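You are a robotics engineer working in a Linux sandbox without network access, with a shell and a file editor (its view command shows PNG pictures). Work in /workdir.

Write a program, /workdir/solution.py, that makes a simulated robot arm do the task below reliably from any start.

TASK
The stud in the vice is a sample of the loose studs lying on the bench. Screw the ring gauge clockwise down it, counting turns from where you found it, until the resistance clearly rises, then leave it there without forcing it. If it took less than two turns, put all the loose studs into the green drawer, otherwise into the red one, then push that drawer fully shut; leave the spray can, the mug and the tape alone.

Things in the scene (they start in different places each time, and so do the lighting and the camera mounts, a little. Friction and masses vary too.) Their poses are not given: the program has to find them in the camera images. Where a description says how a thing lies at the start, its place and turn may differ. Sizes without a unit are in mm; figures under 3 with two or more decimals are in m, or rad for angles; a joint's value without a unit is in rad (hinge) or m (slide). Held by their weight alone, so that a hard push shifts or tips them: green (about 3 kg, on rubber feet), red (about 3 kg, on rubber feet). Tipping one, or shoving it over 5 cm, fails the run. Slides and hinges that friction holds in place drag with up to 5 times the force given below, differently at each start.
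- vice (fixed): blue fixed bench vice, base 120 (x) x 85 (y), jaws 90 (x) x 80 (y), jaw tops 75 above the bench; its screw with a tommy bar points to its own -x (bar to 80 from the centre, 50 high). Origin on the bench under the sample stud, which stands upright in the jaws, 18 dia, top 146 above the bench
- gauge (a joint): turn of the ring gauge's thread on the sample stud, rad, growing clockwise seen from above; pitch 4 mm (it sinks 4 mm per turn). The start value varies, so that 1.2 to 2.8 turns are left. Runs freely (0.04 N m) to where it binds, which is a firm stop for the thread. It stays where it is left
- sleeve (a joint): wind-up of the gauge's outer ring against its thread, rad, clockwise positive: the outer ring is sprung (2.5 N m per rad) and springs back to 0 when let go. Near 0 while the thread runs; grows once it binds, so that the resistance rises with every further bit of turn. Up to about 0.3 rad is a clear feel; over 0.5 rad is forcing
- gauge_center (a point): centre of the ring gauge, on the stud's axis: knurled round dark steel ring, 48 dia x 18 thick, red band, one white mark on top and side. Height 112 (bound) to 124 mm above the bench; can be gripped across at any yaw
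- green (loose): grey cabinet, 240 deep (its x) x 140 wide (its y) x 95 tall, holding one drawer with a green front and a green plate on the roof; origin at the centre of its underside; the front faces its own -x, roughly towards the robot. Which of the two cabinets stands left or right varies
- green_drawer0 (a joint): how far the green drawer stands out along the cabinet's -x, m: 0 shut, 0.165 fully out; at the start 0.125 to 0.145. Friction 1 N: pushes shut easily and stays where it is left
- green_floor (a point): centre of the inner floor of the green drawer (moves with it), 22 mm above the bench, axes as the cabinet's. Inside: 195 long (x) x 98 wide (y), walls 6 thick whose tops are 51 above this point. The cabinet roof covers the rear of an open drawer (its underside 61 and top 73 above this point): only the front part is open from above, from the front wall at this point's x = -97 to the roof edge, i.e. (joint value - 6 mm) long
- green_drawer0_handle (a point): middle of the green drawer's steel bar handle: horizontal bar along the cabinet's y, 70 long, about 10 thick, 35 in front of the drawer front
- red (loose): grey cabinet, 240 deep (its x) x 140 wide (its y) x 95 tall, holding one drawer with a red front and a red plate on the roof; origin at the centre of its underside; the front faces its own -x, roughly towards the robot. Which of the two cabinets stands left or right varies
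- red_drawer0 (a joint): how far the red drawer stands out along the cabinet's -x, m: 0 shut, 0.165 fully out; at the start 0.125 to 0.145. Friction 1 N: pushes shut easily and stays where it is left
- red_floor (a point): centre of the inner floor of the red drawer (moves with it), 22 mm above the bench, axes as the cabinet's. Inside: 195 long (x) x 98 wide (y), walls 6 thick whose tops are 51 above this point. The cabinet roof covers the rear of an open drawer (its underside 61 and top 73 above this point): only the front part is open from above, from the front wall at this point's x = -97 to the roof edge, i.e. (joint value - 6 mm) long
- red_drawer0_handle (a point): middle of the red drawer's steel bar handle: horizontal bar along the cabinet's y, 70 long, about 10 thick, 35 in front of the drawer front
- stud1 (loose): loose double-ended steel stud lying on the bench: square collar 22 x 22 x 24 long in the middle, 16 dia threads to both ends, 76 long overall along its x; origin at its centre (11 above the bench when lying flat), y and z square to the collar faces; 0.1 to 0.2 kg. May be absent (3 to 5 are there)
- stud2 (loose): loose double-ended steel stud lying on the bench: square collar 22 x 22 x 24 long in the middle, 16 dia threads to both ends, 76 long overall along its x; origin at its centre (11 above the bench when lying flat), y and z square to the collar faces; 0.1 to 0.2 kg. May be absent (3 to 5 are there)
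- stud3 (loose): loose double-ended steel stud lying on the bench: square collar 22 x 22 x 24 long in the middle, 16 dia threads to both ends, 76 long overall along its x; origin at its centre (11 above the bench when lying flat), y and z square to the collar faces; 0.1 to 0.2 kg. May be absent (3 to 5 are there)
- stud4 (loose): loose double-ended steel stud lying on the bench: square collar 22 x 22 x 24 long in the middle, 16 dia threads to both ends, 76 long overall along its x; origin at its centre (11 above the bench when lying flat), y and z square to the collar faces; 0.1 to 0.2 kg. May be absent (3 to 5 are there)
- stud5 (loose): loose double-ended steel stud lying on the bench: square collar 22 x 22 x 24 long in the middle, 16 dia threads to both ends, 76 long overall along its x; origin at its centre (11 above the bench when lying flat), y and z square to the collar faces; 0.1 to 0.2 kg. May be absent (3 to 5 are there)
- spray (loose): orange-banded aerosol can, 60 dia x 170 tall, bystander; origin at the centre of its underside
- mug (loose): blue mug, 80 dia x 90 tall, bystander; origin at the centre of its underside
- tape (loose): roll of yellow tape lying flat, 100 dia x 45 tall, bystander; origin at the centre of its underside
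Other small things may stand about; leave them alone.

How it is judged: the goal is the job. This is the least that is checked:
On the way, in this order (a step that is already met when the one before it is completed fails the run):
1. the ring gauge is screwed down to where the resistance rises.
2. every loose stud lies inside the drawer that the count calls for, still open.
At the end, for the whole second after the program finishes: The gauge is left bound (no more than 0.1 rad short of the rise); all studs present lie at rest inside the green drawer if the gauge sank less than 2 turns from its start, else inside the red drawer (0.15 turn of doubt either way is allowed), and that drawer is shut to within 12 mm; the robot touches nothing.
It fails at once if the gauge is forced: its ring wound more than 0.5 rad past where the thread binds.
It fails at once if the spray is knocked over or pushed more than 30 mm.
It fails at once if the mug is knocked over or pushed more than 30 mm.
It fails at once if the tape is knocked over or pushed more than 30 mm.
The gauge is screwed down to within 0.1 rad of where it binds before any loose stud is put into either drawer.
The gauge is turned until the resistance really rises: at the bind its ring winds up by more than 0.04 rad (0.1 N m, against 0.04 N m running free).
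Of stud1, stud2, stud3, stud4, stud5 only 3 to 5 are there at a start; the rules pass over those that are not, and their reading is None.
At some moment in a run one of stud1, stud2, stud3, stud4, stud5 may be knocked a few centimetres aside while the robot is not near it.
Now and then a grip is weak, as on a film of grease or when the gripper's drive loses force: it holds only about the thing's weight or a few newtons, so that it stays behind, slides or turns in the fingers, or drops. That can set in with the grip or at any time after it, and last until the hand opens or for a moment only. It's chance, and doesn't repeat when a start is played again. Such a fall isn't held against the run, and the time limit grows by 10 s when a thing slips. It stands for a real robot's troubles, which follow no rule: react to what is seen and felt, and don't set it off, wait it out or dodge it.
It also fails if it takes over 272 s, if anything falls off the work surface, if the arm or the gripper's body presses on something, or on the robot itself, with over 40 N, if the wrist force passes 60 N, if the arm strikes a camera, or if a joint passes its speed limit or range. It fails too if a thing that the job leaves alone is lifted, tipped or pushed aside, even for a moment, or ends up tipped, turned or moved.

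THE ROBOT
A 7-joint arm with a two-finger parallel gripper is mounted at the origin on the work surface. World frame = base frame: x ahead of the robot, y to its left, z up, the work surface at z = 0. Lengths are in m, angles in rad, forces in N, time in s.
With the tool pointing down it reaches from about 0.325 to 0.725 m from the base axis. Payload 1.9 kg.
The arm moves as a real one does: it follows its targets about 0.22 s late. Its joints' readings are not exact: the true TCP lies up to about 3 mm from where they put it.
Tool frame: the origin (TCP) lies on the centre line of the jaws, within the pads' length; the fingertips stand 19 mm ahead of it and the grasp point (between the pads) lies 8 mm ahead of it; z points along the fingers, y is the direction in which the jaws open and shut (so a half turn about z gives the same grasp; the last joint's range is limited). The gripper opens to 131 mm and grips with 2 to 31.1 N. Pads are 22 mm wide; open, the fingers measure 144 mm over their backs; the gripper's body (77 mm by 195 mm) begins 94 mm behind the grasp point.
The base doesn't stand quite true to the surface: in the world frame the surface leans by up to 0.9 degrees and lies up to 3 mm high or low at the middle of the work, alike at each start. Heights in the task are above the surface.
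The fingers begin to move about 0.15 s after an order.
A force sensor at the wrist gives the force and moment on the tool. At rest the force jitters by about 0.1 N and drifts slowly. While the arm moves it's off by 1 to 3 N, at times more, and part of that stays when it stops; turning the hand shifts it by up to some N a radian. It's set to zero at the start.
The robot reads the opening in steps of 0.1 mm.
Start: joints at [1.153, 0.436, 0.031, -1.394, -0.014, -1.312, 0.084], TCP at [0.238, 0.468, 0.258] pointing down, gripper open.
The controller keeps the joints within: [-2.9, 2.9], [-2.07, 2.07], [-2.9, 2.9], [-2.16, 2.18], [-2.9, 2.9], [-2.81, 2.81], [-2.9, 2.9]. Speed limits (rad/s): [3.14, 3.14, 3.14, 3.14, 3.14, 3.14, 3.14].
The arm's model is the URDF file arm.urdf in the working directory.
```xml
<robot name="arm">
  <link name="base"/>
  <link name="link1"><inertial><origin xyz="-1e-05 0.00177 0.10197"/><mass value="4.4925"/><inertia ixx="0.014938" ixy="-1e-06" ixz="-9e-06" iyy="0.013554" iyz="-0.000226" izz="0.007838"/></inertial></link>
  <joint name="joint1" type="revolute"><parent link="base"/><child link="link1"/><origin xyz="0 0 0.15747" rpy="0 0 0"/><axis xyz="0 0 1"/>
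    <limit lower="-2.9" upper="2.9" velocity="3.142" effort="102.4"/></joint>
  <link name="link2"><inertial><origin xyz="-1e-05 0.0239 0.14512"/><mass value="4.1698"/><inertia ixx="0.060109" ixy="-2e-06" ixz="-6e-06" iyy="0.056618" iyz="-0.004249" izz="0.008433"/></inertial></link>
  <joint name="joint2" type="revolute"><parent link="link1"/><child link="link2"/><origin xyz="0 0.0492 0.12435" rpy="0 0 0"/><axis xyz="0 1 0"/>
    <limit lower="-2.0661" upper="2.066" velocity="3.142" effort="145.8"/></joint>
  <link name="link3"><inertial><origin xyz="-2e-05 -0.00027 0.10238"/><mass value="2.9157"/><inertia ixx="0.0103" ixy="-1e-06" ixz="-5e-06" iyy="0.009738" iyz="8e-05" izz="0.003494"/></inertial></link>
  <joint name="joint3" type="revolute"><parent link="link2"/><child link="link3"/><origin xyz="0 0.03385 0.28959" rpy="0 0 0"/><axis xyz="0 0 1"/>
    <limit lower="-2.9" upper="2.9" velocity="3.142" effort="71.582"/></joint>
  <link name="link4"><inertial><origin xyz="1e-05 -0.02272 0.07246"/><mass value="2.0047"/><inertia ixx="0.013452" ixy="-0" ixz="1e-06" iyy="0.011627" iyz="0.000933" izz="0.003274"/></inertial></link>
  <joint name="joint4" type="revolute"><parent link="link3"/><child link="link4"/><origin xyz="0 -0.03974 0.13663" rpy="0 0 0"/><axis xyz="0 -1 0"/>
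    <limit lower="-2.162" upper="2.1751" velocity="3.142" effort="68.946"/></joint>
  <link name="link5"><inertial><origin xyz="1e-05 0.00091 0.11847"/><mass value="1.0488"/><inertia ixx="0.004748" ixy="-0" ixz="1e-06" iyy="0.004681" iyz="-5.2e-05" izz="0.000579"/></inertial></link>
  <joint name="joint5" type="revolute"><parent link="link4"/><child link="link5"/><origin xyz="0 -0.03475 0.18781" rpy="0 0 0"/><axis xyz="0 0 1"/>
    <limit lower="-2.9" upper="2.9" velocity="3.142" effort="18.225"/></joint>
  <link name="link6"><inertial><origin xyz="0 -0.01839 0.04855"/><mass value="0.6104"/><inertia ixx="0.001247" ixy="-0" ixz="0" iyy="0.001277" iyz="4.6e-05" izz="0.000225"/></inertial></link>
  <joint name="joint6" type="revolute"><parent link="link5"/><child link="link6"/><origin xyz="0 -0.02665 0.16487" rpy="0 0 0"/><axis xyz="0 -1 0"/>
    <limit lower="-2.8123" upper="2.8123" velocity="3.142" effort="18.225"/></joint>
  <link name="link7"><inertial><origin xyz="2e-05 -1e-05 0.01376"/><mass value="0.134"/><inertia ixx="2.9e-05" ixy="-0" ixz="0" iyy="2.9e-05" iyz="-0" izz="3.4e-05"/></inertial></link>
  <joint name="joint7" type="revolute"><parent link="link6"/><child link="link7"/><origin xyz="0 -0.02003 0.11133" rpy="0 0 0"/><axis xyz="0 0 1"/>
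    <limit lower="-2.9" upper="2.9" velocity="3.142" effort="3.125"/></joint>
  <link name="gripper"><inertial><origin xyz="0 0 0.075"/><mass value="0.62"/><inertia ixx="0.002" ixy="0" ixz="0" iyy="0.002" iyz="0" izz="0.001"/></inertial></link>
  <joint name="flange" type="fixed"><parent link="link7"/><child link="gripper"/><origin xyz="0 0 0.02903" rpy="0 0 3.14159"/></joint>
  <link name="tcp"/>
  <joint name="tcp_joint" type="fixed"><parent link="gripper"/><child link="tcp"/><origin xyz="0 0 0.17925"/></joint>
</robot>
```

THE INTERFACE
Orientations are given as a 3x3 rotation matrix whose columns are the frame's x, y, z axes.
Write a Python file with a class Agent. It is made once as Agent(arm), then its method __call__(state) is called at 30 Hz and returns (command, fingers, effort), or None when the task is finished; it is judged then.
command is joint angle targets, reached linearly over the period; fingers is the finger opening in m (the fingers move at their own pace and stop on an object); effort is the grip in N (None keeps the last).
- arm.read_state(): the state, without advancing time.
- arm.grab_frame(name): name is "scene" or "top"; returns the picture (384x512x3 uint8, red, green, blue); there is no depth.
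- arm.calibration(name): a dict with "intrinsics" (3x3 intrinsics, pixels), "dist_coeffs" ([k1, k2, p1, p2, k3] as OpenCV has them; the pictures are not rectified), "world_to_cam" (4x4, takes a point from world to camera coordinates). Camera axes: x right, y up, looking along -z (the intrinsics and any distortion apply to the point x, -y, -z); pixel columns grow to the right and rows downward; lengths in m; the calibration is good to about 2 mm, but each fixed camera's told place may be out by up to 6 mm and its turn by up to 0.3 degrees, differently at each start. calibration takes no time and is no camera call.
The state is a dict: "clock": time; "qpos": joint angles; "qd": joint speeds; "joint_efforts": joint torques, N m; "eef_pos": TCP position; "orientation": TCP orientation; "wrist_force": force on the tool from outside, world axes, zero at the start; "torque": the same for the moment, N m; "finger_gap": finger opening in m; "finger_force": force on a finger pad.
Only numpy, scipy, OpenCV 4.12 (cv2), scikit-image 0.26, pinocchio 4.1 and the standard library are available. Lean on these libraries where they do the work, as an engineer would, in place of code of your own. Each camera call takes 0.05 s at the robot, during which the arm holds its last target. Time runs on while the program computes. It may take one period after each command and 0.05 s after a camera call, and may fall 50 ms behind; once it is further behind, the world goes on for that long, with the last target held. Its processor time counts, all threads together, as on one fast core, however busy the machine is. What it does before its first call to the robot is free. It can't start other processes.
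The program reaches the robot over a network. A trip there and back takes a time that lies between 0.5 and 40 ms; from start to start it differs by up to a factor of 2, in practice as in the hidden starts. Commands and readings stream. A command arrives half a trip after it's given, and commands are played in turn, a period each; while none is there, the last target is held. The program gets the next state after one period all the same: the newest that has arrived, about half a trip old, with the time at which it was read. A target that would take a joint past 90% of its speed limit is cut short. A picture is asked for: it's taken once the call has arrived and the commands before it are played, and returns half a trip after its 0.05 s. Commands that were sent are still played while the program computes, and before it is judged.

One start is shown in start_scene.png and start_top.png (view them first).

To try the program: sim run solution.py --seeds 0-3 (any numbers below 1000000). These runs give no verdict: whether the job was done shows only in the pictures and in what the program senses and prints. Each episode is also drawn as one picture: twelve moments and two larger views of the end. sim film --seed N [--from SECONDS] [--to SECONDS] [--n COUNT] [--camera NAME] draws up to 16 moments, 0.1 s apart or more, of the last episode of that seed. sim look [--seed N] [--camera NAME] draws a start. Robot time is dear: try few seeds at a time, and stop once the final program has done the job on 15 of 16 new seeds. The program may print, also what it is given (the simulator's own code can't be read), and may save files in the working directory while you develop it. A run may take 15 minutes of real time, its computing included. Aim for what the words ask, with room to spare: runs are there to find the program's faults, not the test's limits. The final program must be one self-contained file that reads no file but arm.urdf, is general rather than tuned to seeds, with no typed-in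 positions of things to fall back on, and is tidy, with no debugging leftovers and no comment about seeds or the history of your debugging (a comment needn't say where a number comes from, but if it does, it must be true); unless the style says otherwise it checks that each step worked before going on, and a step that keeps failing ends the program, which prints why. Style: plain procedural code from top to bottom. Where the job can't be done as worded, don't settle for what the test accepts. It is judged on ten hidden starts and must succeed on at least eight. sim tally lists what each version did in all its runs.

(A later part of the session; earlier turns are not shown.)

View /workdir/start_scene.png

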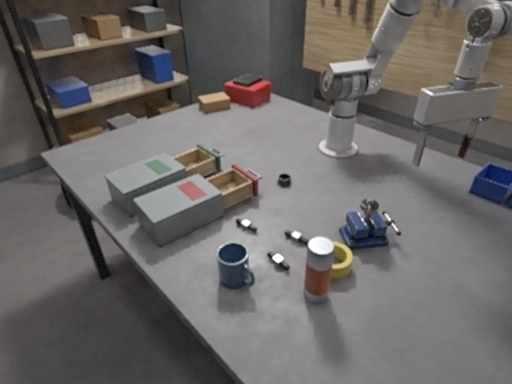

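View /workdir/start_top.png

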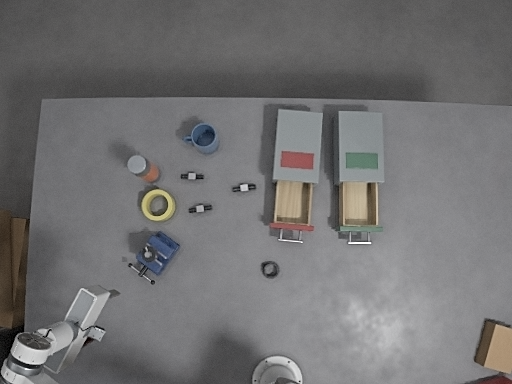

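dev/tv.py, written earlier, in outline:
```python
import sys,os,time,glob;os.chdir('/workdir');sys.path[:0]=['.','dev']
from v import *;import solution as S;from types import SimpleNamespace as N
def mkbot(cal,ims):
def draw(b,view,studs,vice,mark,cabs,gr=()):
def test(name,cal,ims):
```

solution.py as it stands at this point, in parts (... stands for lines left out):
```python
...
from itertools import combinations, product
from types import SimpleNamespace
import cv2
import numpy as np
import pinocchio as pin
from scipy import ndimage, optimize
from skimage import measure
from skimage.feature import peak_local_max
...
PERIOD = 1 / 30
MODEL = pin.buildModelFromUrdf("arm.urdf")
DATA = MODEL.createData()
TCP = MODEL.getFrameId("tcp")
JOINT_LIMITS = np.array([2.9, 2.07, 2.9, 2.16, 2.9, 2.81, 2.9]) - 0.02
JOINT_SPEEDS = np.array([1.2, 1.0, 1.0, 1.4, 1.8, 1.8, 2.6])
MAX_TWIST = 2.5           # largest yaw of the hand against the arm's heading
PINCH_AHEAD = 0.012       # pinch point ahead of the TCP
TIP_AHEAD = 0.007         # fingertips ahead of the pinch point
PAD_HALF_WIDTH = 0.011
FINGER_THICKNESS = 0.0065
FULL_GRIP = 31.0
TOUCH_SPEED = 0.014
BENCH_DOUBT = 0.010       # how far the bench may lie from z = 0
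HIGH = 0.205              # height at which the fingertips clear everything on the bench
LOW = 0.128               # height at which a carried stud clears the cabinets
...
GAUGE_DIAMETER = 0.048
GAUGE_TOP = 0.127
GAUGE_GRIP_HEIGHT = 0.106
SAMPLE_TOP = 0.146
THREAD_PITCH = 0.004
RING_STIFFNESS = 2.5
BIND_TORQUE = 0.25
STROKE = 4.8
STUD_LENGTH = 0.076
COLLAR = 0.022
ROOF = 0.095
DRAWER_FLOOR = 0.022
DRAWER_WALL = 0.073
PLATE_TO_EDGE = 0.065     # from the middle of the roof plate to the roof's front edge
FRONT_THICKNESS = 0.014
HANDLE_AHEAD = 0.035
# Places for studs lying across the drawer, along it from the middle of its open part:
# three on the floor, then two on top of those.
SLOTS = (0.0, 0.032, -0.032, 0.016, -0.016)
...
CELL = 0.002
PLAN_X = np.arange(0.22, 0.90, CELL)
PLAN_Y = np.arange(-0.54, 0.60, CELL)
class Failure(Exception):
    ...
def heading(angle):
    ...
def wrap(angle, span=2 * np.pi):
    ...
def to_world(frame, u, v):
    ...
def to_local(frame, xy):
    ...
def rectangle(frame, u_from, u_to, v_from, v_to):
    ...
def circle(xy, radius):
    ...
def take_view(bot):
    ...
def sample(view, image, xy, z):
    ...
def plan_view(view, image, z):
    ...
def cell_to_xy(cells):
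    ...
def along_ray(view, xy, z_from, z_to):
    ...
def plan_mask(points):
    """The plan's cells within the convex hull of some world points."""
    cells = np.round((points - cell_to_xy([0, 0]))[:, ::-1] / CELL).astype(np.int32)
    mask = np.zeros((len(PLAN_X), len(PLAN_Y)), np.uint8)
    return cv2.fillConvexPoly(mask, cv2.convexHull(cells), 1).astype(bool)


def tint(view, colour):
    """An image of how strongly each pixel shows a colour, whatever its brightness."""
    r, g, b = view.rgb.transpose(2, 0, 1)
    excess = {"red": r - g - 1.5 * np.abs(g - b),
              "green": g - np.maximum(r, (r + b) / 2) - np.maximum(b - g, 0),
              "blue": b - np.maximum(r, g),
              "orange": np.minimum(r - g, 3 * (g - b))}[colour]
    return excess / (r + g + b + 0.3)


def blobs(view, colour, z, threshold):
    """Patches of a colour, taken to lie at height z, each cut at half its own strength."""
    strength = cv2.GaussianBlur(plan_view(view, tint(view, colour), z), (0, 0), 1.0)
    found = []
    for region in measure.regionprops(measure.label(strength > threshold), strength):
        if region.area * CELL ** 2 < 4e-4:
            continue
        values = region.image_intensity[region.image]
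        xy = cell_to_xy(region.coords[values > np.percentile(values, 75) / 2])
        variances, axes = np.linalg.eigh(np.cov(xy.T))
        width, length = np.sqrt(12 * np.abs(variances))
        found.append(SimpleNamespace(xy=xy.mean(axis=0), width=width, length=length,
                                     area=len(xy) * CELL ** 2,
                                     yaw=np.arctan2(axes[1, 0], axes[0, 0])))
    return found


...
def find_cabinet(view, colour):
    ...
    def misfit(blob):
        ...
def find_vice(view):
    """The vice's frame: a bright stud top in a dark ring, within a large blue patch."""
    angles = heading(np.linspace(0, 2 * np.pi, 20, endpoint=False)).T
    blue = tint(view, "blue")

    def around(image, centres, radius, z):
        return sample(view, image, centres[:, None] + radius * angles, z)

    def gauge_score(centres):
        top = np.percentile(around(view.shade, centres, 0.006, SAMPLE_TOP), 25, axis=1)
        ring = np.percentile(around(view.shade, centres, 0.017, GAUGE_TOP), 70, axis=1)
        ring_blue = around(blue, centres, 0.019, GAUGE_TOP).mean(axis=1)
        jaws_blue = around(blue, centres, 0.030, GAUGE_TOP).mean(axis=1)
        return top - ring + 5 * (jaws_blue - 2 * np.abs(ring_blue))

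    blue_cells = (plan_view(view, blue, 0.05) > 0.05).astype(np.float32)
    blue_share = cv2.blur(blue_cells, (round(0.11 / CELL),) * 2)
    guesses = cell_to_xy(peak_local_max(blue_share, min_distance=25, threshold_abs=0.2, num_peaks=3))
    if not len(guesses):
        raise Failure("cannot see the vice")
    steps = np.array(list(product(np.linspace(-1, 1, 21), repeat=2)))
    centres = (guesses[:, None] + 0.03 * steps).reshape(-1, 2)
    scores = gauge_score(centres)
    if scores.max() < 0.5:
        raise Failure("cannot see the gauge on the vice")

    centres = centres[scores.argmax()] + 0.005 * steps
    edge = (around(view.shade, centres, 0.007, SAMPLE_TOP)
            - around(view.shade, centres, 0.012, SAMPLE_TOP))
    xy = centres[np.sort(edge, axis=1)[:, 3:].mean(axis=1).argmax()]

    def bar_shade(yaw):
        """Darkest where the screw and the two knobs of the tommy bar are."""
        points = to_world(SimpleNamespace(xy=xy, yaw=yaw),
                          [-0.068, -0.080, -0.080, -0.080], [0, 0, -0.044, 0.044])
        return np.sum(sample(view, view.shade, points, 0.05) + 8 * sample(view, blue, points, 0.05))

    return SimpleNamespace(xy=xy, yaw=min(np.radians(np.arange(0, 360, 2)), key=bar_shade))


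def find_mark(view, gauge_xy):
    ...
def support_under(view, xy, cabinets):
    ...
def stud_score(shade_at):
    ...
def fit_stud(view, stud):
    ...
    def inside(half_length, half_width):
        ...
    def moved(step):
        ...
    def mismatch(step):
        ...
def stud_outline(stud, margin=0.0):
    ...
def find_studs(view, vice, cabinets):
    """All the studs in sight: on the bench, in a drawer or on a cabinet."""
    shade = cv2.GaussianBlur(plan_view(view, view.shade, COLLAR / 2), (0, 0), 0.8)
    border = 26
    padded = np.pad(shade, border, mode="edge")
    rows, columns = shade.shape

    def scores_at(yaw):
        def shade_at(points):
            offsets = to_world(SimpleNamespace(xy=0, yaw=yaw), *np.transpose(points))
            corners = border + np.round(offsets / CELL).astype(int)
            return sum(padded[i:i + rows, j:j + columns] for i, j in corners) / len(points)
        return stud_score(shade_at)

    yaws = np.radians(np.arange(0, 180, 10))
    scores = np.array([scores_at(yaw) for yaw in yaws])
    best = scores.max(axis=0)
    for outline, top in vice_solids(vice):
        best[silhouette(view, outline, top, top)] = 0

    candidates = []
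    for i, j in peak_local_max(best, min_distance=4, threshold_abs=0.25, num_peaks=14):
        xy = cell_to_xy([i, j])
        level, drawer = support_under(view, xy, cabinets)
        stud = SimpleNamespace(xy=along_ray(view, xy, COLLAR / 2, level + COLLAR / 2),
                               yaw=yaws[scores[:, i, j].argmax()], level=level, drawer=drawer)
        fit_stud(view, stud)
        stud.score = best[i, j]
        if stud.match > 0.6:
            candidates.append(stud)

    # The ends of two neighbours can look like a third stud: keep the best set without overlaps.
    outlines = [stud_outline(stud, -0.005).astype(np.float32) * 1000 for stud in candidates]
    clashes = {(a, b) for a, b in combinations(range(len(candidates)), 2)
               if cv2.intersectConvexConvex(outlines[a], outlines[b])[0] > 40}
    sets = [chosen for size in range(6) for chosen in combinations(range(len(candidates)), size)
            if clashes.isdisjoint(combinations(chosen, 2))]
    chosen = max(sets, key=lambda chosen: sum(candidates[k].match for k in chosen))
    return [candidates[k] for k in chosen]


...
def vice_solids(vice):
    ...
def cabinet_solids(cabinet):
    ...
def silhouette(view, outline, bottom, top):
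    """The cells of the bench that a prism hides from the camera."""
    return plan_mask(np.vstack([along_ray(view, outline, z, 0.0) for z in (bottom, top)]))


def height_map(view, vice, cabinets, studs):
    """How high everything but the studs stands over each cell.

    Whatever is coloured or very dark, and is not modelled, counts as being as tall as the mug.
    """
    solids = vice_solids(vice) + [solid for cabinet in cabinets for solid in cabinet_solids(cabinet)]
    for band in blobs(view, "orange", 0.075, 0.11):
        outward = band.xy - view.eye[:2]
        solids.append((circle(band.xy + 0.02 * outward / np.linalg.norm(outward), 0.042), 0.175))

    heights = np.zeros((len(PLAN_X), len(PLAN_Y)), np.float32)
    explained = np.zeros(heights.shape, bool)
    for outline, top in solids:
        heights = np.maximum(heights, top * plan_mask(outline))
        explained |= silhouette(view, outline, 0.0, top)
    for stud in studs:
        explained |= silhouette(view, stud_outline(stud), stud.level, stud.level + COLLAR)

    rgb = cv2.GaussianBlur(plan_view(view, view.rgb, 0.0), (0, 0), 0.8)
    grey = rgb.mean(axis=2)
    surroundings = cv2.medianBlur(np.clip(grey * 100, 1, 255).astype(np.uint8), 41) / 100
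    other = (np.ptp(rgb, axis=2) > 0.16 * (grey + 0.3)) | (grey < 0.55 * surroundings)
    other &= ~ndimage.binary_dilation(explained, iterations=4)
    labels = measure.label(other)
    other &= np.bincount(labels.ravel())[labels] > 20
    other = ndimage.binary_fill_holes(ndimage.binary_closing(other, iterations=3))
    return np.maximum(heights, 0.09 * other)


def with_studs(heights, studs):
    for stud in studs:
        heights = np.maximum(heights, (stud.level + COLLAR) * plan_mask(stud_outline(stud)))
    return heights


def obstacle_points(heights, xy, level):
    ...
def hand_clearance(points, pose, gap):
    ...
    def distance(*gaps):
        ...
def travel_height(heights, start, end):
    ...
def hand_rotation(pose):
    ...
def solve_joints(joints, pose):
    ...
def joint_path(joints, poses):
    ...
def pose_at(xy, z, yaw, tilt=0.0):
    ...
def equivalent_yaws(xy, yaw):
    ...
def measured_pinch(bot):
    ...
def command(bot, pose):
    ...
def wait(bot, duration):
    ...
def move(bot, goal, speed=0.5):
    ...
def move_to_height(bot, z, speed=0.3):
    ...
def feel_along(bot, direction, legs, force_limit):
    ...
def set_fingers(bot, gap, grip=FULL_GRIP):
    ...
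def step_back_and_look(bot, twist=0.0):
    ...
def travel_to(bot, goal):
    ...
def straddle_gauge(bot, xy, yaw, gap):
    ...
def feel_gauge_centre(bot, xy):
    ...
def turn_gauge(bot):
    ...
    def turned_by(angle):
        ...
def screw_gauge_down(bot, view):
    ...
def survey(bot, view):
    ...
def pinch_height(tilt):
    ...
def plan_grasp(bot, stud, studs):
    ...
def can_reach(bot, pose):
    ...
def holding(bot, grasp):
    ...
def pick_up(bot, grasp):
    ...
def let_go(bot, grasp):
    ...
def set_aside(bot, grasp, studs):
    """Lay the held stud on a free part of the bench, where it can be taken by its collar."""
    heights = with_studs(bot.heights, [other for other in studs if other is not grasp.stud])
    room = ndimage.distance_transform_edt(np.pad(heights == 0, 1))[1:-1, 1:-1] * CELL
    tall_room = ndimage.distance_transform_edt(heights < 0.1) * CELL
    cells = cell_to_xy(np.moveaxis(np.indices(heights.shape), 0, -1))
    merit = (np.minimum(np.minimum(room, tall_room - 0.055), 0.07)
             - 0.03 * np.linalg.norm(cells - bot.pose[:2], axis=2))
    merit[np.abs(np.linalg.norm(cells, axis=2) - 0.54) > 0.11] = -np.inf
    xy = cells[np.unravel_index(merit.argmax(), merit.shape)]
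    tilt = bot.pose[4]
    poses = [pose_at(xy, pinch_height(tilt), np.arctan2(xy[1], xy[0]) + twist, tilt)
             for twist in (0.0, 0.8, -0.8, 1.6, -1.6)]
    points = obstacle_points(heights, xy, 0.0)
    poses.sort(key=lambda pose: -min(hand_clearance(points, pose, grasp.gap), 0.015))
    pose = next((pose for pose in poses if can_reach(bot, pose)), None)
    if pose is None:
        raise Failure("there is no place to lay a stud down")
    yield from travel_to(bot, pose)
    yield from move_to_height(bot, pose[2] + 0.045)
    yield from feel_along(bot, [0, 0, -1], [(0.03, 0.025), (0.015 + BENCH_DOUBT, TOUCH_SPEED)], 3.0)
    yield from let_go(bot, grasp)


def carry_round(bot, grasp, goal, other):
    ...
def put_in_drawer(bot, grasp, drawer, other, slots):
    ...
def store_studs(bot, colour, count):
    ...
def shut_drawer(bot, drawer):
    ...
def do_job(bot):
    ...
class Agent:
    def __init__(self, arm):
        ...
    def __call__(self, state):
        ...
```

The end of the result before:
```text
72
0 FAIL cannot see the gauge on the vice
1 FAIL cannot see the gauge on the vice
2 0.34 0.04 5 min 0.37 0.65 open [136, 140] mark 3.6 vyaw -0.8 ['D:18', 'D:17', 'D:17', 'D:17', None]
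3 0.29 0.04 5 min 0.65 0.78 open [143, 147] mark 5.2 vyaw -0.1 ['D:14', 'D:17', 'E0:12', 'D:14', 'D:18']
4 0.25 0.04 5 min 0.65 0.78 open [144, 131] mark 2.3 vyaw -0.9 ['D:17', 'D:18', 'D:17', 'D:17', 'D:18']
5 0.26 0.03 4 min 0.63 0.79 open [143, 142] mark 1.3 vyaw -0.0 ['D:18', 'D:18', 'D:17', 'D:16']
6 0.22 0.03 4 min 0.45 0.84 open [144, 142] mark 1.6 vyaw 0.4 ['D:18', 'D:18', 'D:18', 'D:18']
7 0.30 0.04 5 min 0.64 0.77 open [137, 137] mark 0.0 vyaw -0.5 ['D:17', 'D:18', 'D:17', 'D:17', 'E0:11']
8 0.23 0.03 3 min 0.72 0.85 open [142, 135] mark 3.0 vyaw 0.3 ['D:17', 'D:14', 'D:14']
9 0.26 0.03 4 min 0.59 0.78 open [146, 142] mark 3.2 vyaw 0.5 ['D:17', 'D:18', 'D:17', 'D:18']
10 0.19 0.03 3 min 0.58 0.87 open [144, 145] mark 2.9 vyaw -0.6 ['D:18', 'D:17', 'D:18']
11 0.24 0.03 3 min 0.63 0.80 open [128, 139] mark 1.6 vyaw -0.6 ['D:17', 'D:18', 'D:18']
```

```bash
cd /workdir; cat > dev/t2.py <<'E'
from tv import *
from solution import *
for s in range(12):
    d=load(s);b=mkbot(d['cal']['top'],d['img']['top']);view=take_view(b)
    blue=tint(view,'blue');pv=plan_view(view,blue,.05)
    sh=cv2.blur((pv>.05).astype('f4'),(55,55));pk=peak_local_max(sh,min_distance=25,threshold_abs=.2,num_peaks=3)
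    angles = heading(np.linspace(0, 2 * np.pi, 20, endpoint=False)).T
    def around(image, centres, radius, z):
        return sample(view, image, centres[:, None] + radius * angles, z)
    print(s)
    for g in cell_to_xy(pk):
        centres=g+.04*np.array(list(product(np.linspace(-1, 1, 41), repeat=2)))
        top = np.percentile(around(view.shade, centres, 0.005, SAMPLE_TOP), 25, axis=1)
        ring = np.percentile(around(view.shade, centres, 0.017, GAUGE_TOP), 70, axis=1)
        rb = around(blue, centres, 0.018, GAUGE_TOP).mean(axis=1)
        jb = around(blue, centres, 0.030, GAUGE_TOP).mean(axis=1)
        sc=top-ring+5*(jb-2*abs(rb));i=sc.argmax()
        print('  ',g.round(3),(centres[i]-g).round(3),np.round([sc[i],top[i],ring[i],rb[i],jb[i]],2))
E
python3 dev/t2.py
```

View /workdir/pics/a.png

```text
0
   [0.35  0.336] [-0.002  0.018] [ 0.58  0.33 -0.2   0.02  0.05]
   [0.724 0.268] [0.04 0.04] [0.03 0.1  0.11 0.   0.02]
1
   [0.34  0.368] [-0.002  0.002] [ 0.57  0.33 -0.11  0.02  0.06]
   [0.76 0.23] [ 0.04 -0.04] [-0.03 -0.25 -0.22  0.    0.01]
2
   [0.406 0.286] [0.    0.004] [ 0.9   0.3  -0.56  0.03  0.07]
   [0.778 0.264] [0.032 0.03 ] [0.06 0.11 0.11 0.   0.02]
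3
   [0.496 0.202] [0.    0.008] [ 0.89  0.18 -0.56  0.02  0.07]
   [0.728 0.16 ] [ 0.02  -0.038] [0.06 0.11 0.1  0.01 0.02]
4
   [0.566 0.358] [0.002 0.004] [ 0.96 -0.04 -0.88  0.02  0.06]
   [0.774 0.148] [ 0.026 -0.04 ] [0.02 0.05 0.06 0.   0.01]
5
   [0.558 0.324] [0.004 0.006] [ 0.82  0.3  -0.45  0.03  0.07]
   [0.778 0.236] [ 0.04  -0.038] [0.02 0.06 0.06 0.   0.01]
6
   [0.36  0.322] [0.    0.004] [ 1.04  0.2  -0.83  0.03  0.06]
   [0.804 0.272] [0.038 0.036] [0.03 0.02 0.02 0.   0.01]
7
   [0.456 0.318] [0.    0.004] [ 0.93  0.19 -0.65  0.02  0.06]
   [0.746 0.166] [ 0.03 -0.04] [0.05 0.15 0.15 0.   0.02]
8
   [0.454 0.412] [0.    0.004] [ 1.15  0.17 -0.85  0.01  0.06]
   [0.718 0.248] [-0.04   0.032] [ 0.02 -0.05 -0.03  0.    0.01]
9
   [0.402 0.352] [-0.002  0.004] [ 0.64  0.51 -0.08  0.02  0.05]
   [0.75  0.204] [0.018 0.038] [0.09 0.1  0.1  0.   0.02]
10
   [0.368 0.226] [-0.002  0.   ] [ 0.68  0.22 -0.3   0.02  0.06]
   [0.702 0.178] [0.038 0.036] [0.03 0.1  0.11 0.   0.01]
11
   [0.386 0.356] [0.    0.004] [ 1.    0.13 -0.75  0.03  0.07]
   [0.736 0.238] [-0.038  0.04 ] [ 0.03 -0.01  0.01  0.    0.02]
```

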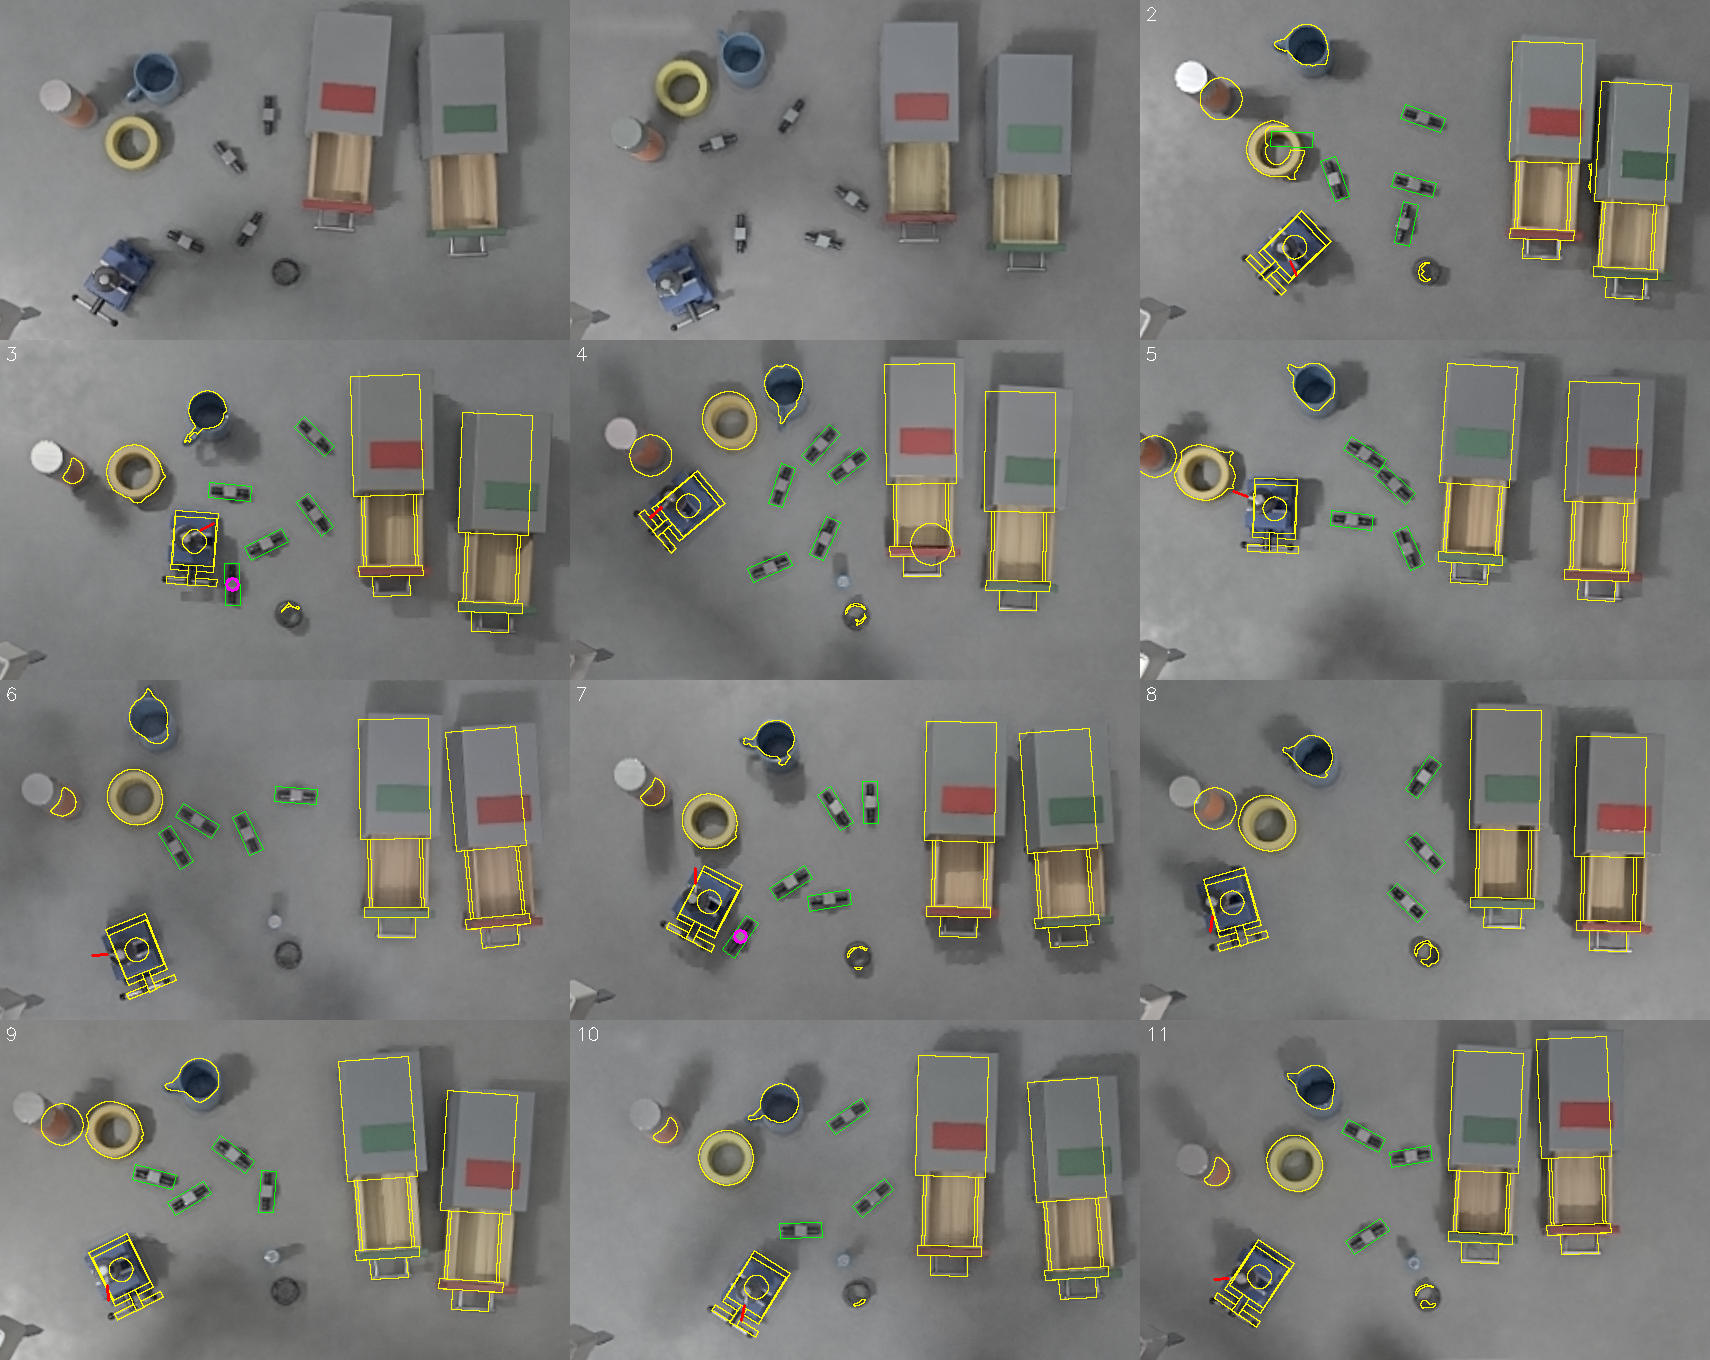

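```bash
cd /workdir; cat > dev/ed.py <<'E'
def rep(a,b):
    s=open('/workdir/solution.py').read();assert s.count(a)==1,(s.count(a),a);open('/workdir/solution.py','w').write(s.replace(a,b))
def between(a,b,new):
    s=open('/workdir/solution.py').read();i=s.index(a);j=s.index(b,i);open('/workdir/solution.py','w').write(s[:i]+new+s[j:])
E
cd dev; python3 - <<'E'
from ed import *
rep("centres, 0.006, SAMPLE_TOP), 25","centres, 0.005, SAMPLE_TOP), 25")
rep("centres, 0.019, GAUGE_TOP).mean","centres, 0.018, GAUGE_TOP).mean")
rep("np.linspace(-1, 1, 21)","np.linspace(-1, 1, 29)")
rep("num_peaks=3))","num_peaks=2))")
rep("scores.max() < 0.5","scores.max() < 0.2")
rep('''              "orange":''','''              "yellow": np.minimum(r, g) - b,
              "orange":''')
rep('''area=len(xy) * CELL ** 2,
''','''area=len(xy) * CELL ** 2, strength=values.mean(),
''')
rep('''    best = scores.max(axis=0)
''','''    best = scores.max(axis=0)
    best[cv2.blur(plan_view(view, tint(view, "yellow"), COLLAR / 2), (3, 3)) > 0.06] = 0
''')
between('''    Whatever is coloured or very dark''','def with_studs','''    Whatever stands out from the bench, and is not modelled, counts as being as tall as the mug.
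    """
    solids = vice_solids(vice) + [solid for cabinet in cabinets for solid in cabinet_solids(cabinet)]
    bands = [blob for blob in blobs(view, "orange", 0.075, 0.06) if blob.width > 0.025
             and all(abs(to_local(cabinet, blob.xy)[1]) > 0.09 for cabinet in cabinets)]
    if bands:
        band = max(bands, key=lambda blob: blob.strength)
        outward = band.xy - view.eye[:2]
        solids.append((circle(band.xy + 0.02 * outward / np.linalg.norm(outward), 0.038), SPRAY_TOP))

    heights = np.zeros((len(PLAN_X), len(PLAN_Y)), np.float32)
    explained = np.zeros(heights.shape, bool)
    for outline, top in solids:
        heights = np.maximum(heights, top * plan_mask(outline))
        explained |= silhouette(view, outline, 0.0, top)
    for stud in studs:
        explained |= silhouette(view, stud_outline(stud), stud.level, stud.level + COLLAR)
    from_explained = distance_to(explained)

    rgb = cv2.GaussianBlur(plan_view(view, view.rgb, 0.0), (0, 0), 1.2)
    coloured = np.ptp(rgb, axis=2) > 0.075 * (rgb.mean(axis=2) + 0.3)
    shade = cv2.GaussianBlur(plan_view(view, view.shade, 0.0), (0, 0), 0.8)
    window = np.ones((15, 15), np.uint8)
    contrasting = ((cv2.morphologyEx(shade, cv2.MORPH_BLACKHAT, window) > 0.28)
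                   | (cv2.morphologyEx(shade, cv2.MORPH_TOPHAT, window) > 0.22))
    other = coloured & (from_explained > 0.007) | contrasting & (from_explained > 0.018)
    labels = measure.label(other)
    other &= np.bincount(labels.ravel())[labels] > 20
    other = ndimage.binary_fill_holes(ndimage.binary_closing(other, iterations=3))
    return np.maximum(heights, MUG_TOP * other)


''')
rep('''def tint(view''','''def distance_to(mask):
    return cv2.distanceTransform((~mask).astype(np.uint8), cv2.DIST_L2, 5) * CELL


def tint(view''')
rep('''    room = ndimage.distance_transform_edt(np.pad(heights == 0, 1))[1:-1, 1:-1] * CELL
    tall_room = ndimage.distance_transform_edt(heights < 0.1) * CELL
''','''    room, tall_room = distance_to(heights > 0), distance_to(heights > 0.1)
''')
rep("ROOF = 0.095\n","SPRAY_TOP = 0.170\nMUG_TOP = 0.090\nROOF = 0.095\n")
E
python3 tv.py; python3 tv.py 100 172
```

View /workdir/pics/a.png

```text
0 0.28 0.03 4 min 0.55 0.73 open [141, 129] mark None vyaw -0.5 ['D:17', 'D:14', 'D:18', 'D:18']
1 0.22 0.04 5 min 0.38 0.72 open [131, 135] mark 3.6 vyaw 0.5 ['D:17', 'D:17', 'D:18', 'D:17', 'D:17']
2 0.29 0.03 4 min 0.60 0.72 open [136, 140] mark 3.5 vyaw -0.8 ['D:18', 'D:17', 'D:17', 'D:17']
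3 0.26 0.05 5 min 0.65 0.78 open [143, 147] mark 5.2 vyaw -0.1 ['D:14', 'D:17', 'E0:12', 'D:14', 'D:18']
4 0.26 0.04 5 min 0.65 0.78 open [144, 131] mark 2.3 vyaw -0.9 ['D:17', 'D:17', 'D:17', 'D:17', 'D:18']
5 0.26 0.03 4 min 0.63 0.79 open [143, 142] mark 1.3 vyaw -0.0 ['D:18', 'D:18', 'D:17', 'D:16']
6 0.25 0.04 4 min 0.45 0.84 open [144, 142] mark 1.6 vyaw 0.4 ['D:18', 'D:18', 'D:18', 'D:18']
7 0.32 0.04 5 min 0.64 0.77 open [137, 137] mark 0.0 vyaw -0.5 ['D:17', 'D:18', 'D:17', 'D:17', 'E0:11']
8 0.25 0.02 3 min 0.72 0.85 open [142, 135] mark 3.0 vyaw 0.3 ['D:17', 'D:14', 'D:14']
9 0.27 0.03 4 min 0.59 0.78 open [146, 142] mark 3.1 vyaw 0.5 ['D:17', 'D:18', 'D:17', 'D:18']
10 0.22 0.03 3 min 0.58 0.87 open [144, 145] mark 2.9 vyaw -0.6 ['D:18', 'D:17', 'D:17']
11 0.24 0.02 3 min 0.63 0.80 open [128, 139] mark 1.6 vyaw -0.6 ['D:17', 'D:18', 'D:17']
100 0.24 0.02 3 min 0.26 0.76 open [137, 137] mark 5.3 vyaw -0.0 ['D:17', 'D:18', 'D:18']
101 0.25 0.03 4 min 0.61 0.76 open [150, 142] mark 4.4 vyaw -0.1 ['D:17', 'D:18', 'D:18', 'D:17']
102 FAIL cannot see the green cabinet
103 0.26 0.04 5 min 0.51 0.82 open [134, 130] mark 2.1 vyaw 0.7 ['D:17', 'D:17', 'D:17', 'D:18', 'D:18']
104 0.31 0.04 5 min 0.59 0.75 open [132, 138] mark 2.3 vyaw -0.6 ['D:17', 'D:18', 'D:18', 'D:14', 'D:13']
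105 0.29 0.02 3 min 0.59 0.86 open [138, 140] mark 2.0 vyaw -0.2 ['D:18', 'D:17', 'D:18']
106 FAIL cannot see the gauge on the vice
107 0.30 0.04 5 min 0.69 0.71 open [138, 140] mark 4.0 vyaw 0.3 ['D:18', 'D:18', 'D:17', 'D:11', 'D:17']
108 0.24 0.02 3 min 0.64 0.74 open [154, 135] mark 3.8 vyaw 0.2 ['D:18', 'D:18', 'D:18']
109 0.28 0.03 4 min 0.32 0.64 open [141, 142] mark 2.8 vyaw 0.2 ['D:18', 'D:17', 'D:17', 'D:17']
110 0.30 0.05 5 min 0.39 0.61 open [138, 136] mark 4.9 vyaw 0.0 ['E0:12', 'D:17', 'D:14', None, None]
111 0.24 0.03 3 min 0.84 0.84 open [132, 143] mark 0.9 vyaw 0.0 ['D:17', 'D:17', 'D:18']
112 0.23 0.02 3 min 0.73 0.74 open [147, 139] mark 2.3 vyaw -0.8 ['D:14', 'D:18', 'D:17']
113 0.19 0.02 3 min 0.43 0.85 open [130, 137] mark 3.2 vyaw -0.1 ['D:17', 'D:18', 'D:17']
114 0.33 0.04 5 min 0.53 0.69 open [137, 150] mark 3.5 vyaw 0.4 ['D:18', 'D:18', 'D:18', 'D:18', 'D:15']
115 0.25 0.04 5 min 0.48 0.80 open [140, 144] mark 3.6 vyaw 0.1 ['D:18', 'D:17', 'D:18', 'D:17', 'D:18']
116 0.22 0.03 4 min 0.49 0.82 open [131, 135] mark None vyaw 0.9 ['D:17', 'D:18', 'D:17', 'D:18']
117 0.29 0.04 5 min 0.36 0.65 open [146, 144] mark 2.0 vyaw -0.3 ['D:18', 'D:17', 'D:18', 'D:17', None]
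118 FAIL cannot see the front of the green drawer
119 0.26 0.04 5 min 0.49 0.85 open [143, 140] mark 4.4 vyaw -0.1 ['D:18', 'D:18', 'D:17', 'D:17', 'D:18']
120 0.24 0.02 3 min 0.73 0.82 open [135, 133] mark 3.1 vyaw 0.3 ['D:17', 'D:18', 'D:17']
121 0.21 0.04 5 min 0.42 0.66 open [146, 138] mark 1.3 vyaw 0.5 ['D:14', 'D:18', 'D:17', 'D:18', 'D:18']
122 0.23 0.04 5 min 0.27 0.61 open [140, 134] mark 2.7 vyaw -0.6 ['D:13', 'D:18', 'D:17', None, None]
123 0.22 0.03 4 min 0.68 0.89 open [139, 136] mark 2.3 vyaw -0.2 ['D:17', 'D:18', 'D:17', 'D:18']
124 FAIL cannot see the front of the green drawer
125 0.22 0.04 5 min 0.46 0.87 open [136, 127] mark 2.9 vyaw -0.3 ['D:18', 'D:18', 'D:17', 'D:17', 'D:14']
126 0.23 0.05 5 min 0.53 0.69 open [129, 131] mark 0.5 vyaw 0.3 ['D:18', 'D:18', 'D:18', 'D:18', 'D:18']
127 0.24 0.04 4 min 0.51 0.75 open [142, 132] mark 1.5 vyaw 0.8 ['D:17', 'D:18', 'D:17', 'D:18']
128 0.24 0.04 4 min 0.58 0.82 open [125, 128] mark 3.6 vyaw -0.5 ['D:17', 'D:17', 'D:18', 'D:18']
129 0.23 0.02 3 min 0.73 0.73 open [146, 141] mark 4.7 vyaw -0.2 ['D:16', 'D:18', 'D:18']
130 0.23 0.03 3 min 0.66 0.80 open [141, 133] mark 3.4 vyaw 0.4 ['D:18', 'D:18', 'D:17']
131 0.29 0.05 5 min 0.30 0.63 open [137, 128] mark 2.8 vyaw -0.6 ['D:14', 'D:17', 'D:17', 'D:18', None]
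132 0.25 0.05 5 min 0.59 0.73 open [139, 133] mark 2.0 vyaw 0.7 ['D:17', 'D:17', 'D:17', 'D:17', 'D:14']
133 0.25 0.05 5 min 0.43 0.72 open [132, 134] mark None vyaw -0.1 ['D:17', 'D:18', 'D:18', 'D:18', 'D:18']
134 0.30 0.04 4 min 0.44 0.77 open [141, 128] mark 1.7 vyaw 0.2 ['D:18', 'D:17', 'D:18', 'D:17']
135 0.24 0.03 3 min 0.43 0.71 open [130, 131] mark 2.4 vyaw 0.3 ['D:18', 'D:14', 'D:17']
136 0.27 0.05 5 min 0.49 0.92 open [139, 139] mark 6.0 vyaw -0.3 ['D:17', 'D:17', 'D:18', 'D:18', 'D:17']
137 0.30 0.05 5 min 0.59 0.74 open [128, 135] mark 0.1 vyaw 0.2 ['D:18', 'D:18', 'D:18', 'D:17', 'D:17']
138 0.21 0.04 4 min 0.37 0.75 open [138, 128] mark 2.0 vyaw 0.7 ['D:17', 'D:18', 'D:18', 'D:17']
139 0.22 0.03 3 min 0.54 0.77 open [127, 128] mark 0.8 vyaw -0.4 ['D:14', 'D:18', 'D:18']
140 0.26 0.03 3 min 0.61 0.78 open [139, 130] mark 0.6 vyaw -0.2 ['D:18', 'D:18', 'D:14']
141 0.24 0.03 4 min 0.71 0.75 open [144, 133] mark 3.1 vyaw 0.1 ['D:14', 'D:18', 'D:17', 'D:17']
142 0.25 0.05 5 min 0.41 0.73 open [145, 135] mark 5.4 vyaw 0.6 ['D:17', 'D:17', 'D:18', 'D:17', 'D:18']
143 FAIL cannot see the green cabinet
144 0.23 0.05 5 min 0.37 0.86 open [144, 130] mark 3.8 vyaw -0.3 ['D:18', 'D:17', 'D:17', 'D:17', 'D:18']
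145 0.35 0.04 4 min 0.59 0.87 open [133, 138] mark 4.8 vyaw 0.1 ['D:17', 'D:17', 'D:17', 'D:18']
146 0.23 0.05 5 min 0.52 0.75 open [144, 133] mark 0.1 vyaw -0.3 ['D:14', 'D:18', 'D:18', 'D:18', 'D:17']
147 FAIL cannot see the red cabinet
148 0.31 0.04 5 min 0.54 0.75 open [136, 145] mark 2.0 vyaw 0.3 ['D:18', 'D:18', 'D:17', 'D:18', 'D:17']
149 FAIL cannot see the green cabinet
150 0.32 0.04 5 min 0.70 0.79 open [135, 145] mark 3.6 vyaw -0.1 ['D:17', 'D:17', 'D:18', 'D:17', 'D:18']
151 FAIL cannot see the vice
152 0.29 0.04 4 min 0.69 0.82 open [128, 138] mark 2.2 vyaw -0.1 ['D:17', 'D:14', 'D:18', 'D:17']
153 0.23 0.03 3 min 0.55 0.92 open [132, 139] mark 3.4 vyaw 0.7 ['D:18', 'D:18', 'D:17']
154 FAIL cannot see the front of the green drawer
155 0.33 0.04 4 min 0.65 0.82 open [138, 133] mark 3.3 vyaw 0.3 ['D:17', 'D:17', 'D:17', 'D:17']
156 FAIL cannot see the green cabinet
157 0.29 0.05 5 min 0.58 0.79 open [142, 143] mark 1.7 vyaw -0.6 ['D:17', 'D:17', 'D:18', 'D:14', 'D:14']
158 0.21 0.05 5 min 0.47 0.80 open [146, 129] mark 4.0 vyaw -0.2 ['D:17', 'D:17', 'D:17', 'D:17', 'D:18']
159 0.29 0.03 3 min 0.57 0.74 open [137, 135] mark 0.4 vyaw 0.0 ['D:18', 'D:17', 'D:17']
160 0.22 0.04 4 min 0.50 0.76 open [133, 130] mark 6.1 vyaw 0.0 ['D:17', 'D:18', 'D:17', 'E0:12']
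161 0.26 0.05 5 min 0.50 0.69 open [130, 134] mark 5.5 vyaw 0.0 ['D:18', 'D:17', 'D:18', 'D:18', 'D:18']
162 0.28 0.03 3 min 0.57 0.67 open [127, 136] mark 1.3 vyaw 0.1 ['D:17', 'D:18', 'D:17']
163 0.34 0.04 4 min 0.56 0.78 open [138, 141] mark 2.2 vyaw 0.8 ['D:18', 'D:18', 'D:14', 'D:13']
164 0.23 0.03 3 min 0.73 0.88 open [140, 142] mark 2.2 vyaw -0.2 ['D:18', 'D:18', 'D:18']
165 0.23 0.05 5 min 0.47 0.81 open [144, 143] mark 6.1 vyaw 0.5 ['D:17', 'D:18', 'D:17', 'D:18', 'E0:11']
166 0.33 0.04 4 min 0.66 0.71 open [145, 127] mark 4.3 vyaw 0.2 ['D:14', 'D:17', 'D:17', 'D:14']
167 FAIL cannot see the green cabinet
168 0.24 0.03 3 min 0.50 0.73 open [131, 126] mark 3.8 vyaw 0.5 ['D:18', 'D:17', 'D:18']
169 FAIL cannot see the front of the green drawer
170 0.31 0.03 3 min 0.65 0.81 open [136, 129] mark 1.8 vyaw 0.4 ['E0:12', 'D:14', 'D:17']
171 FAIL cannot see the front of the green drawer
```

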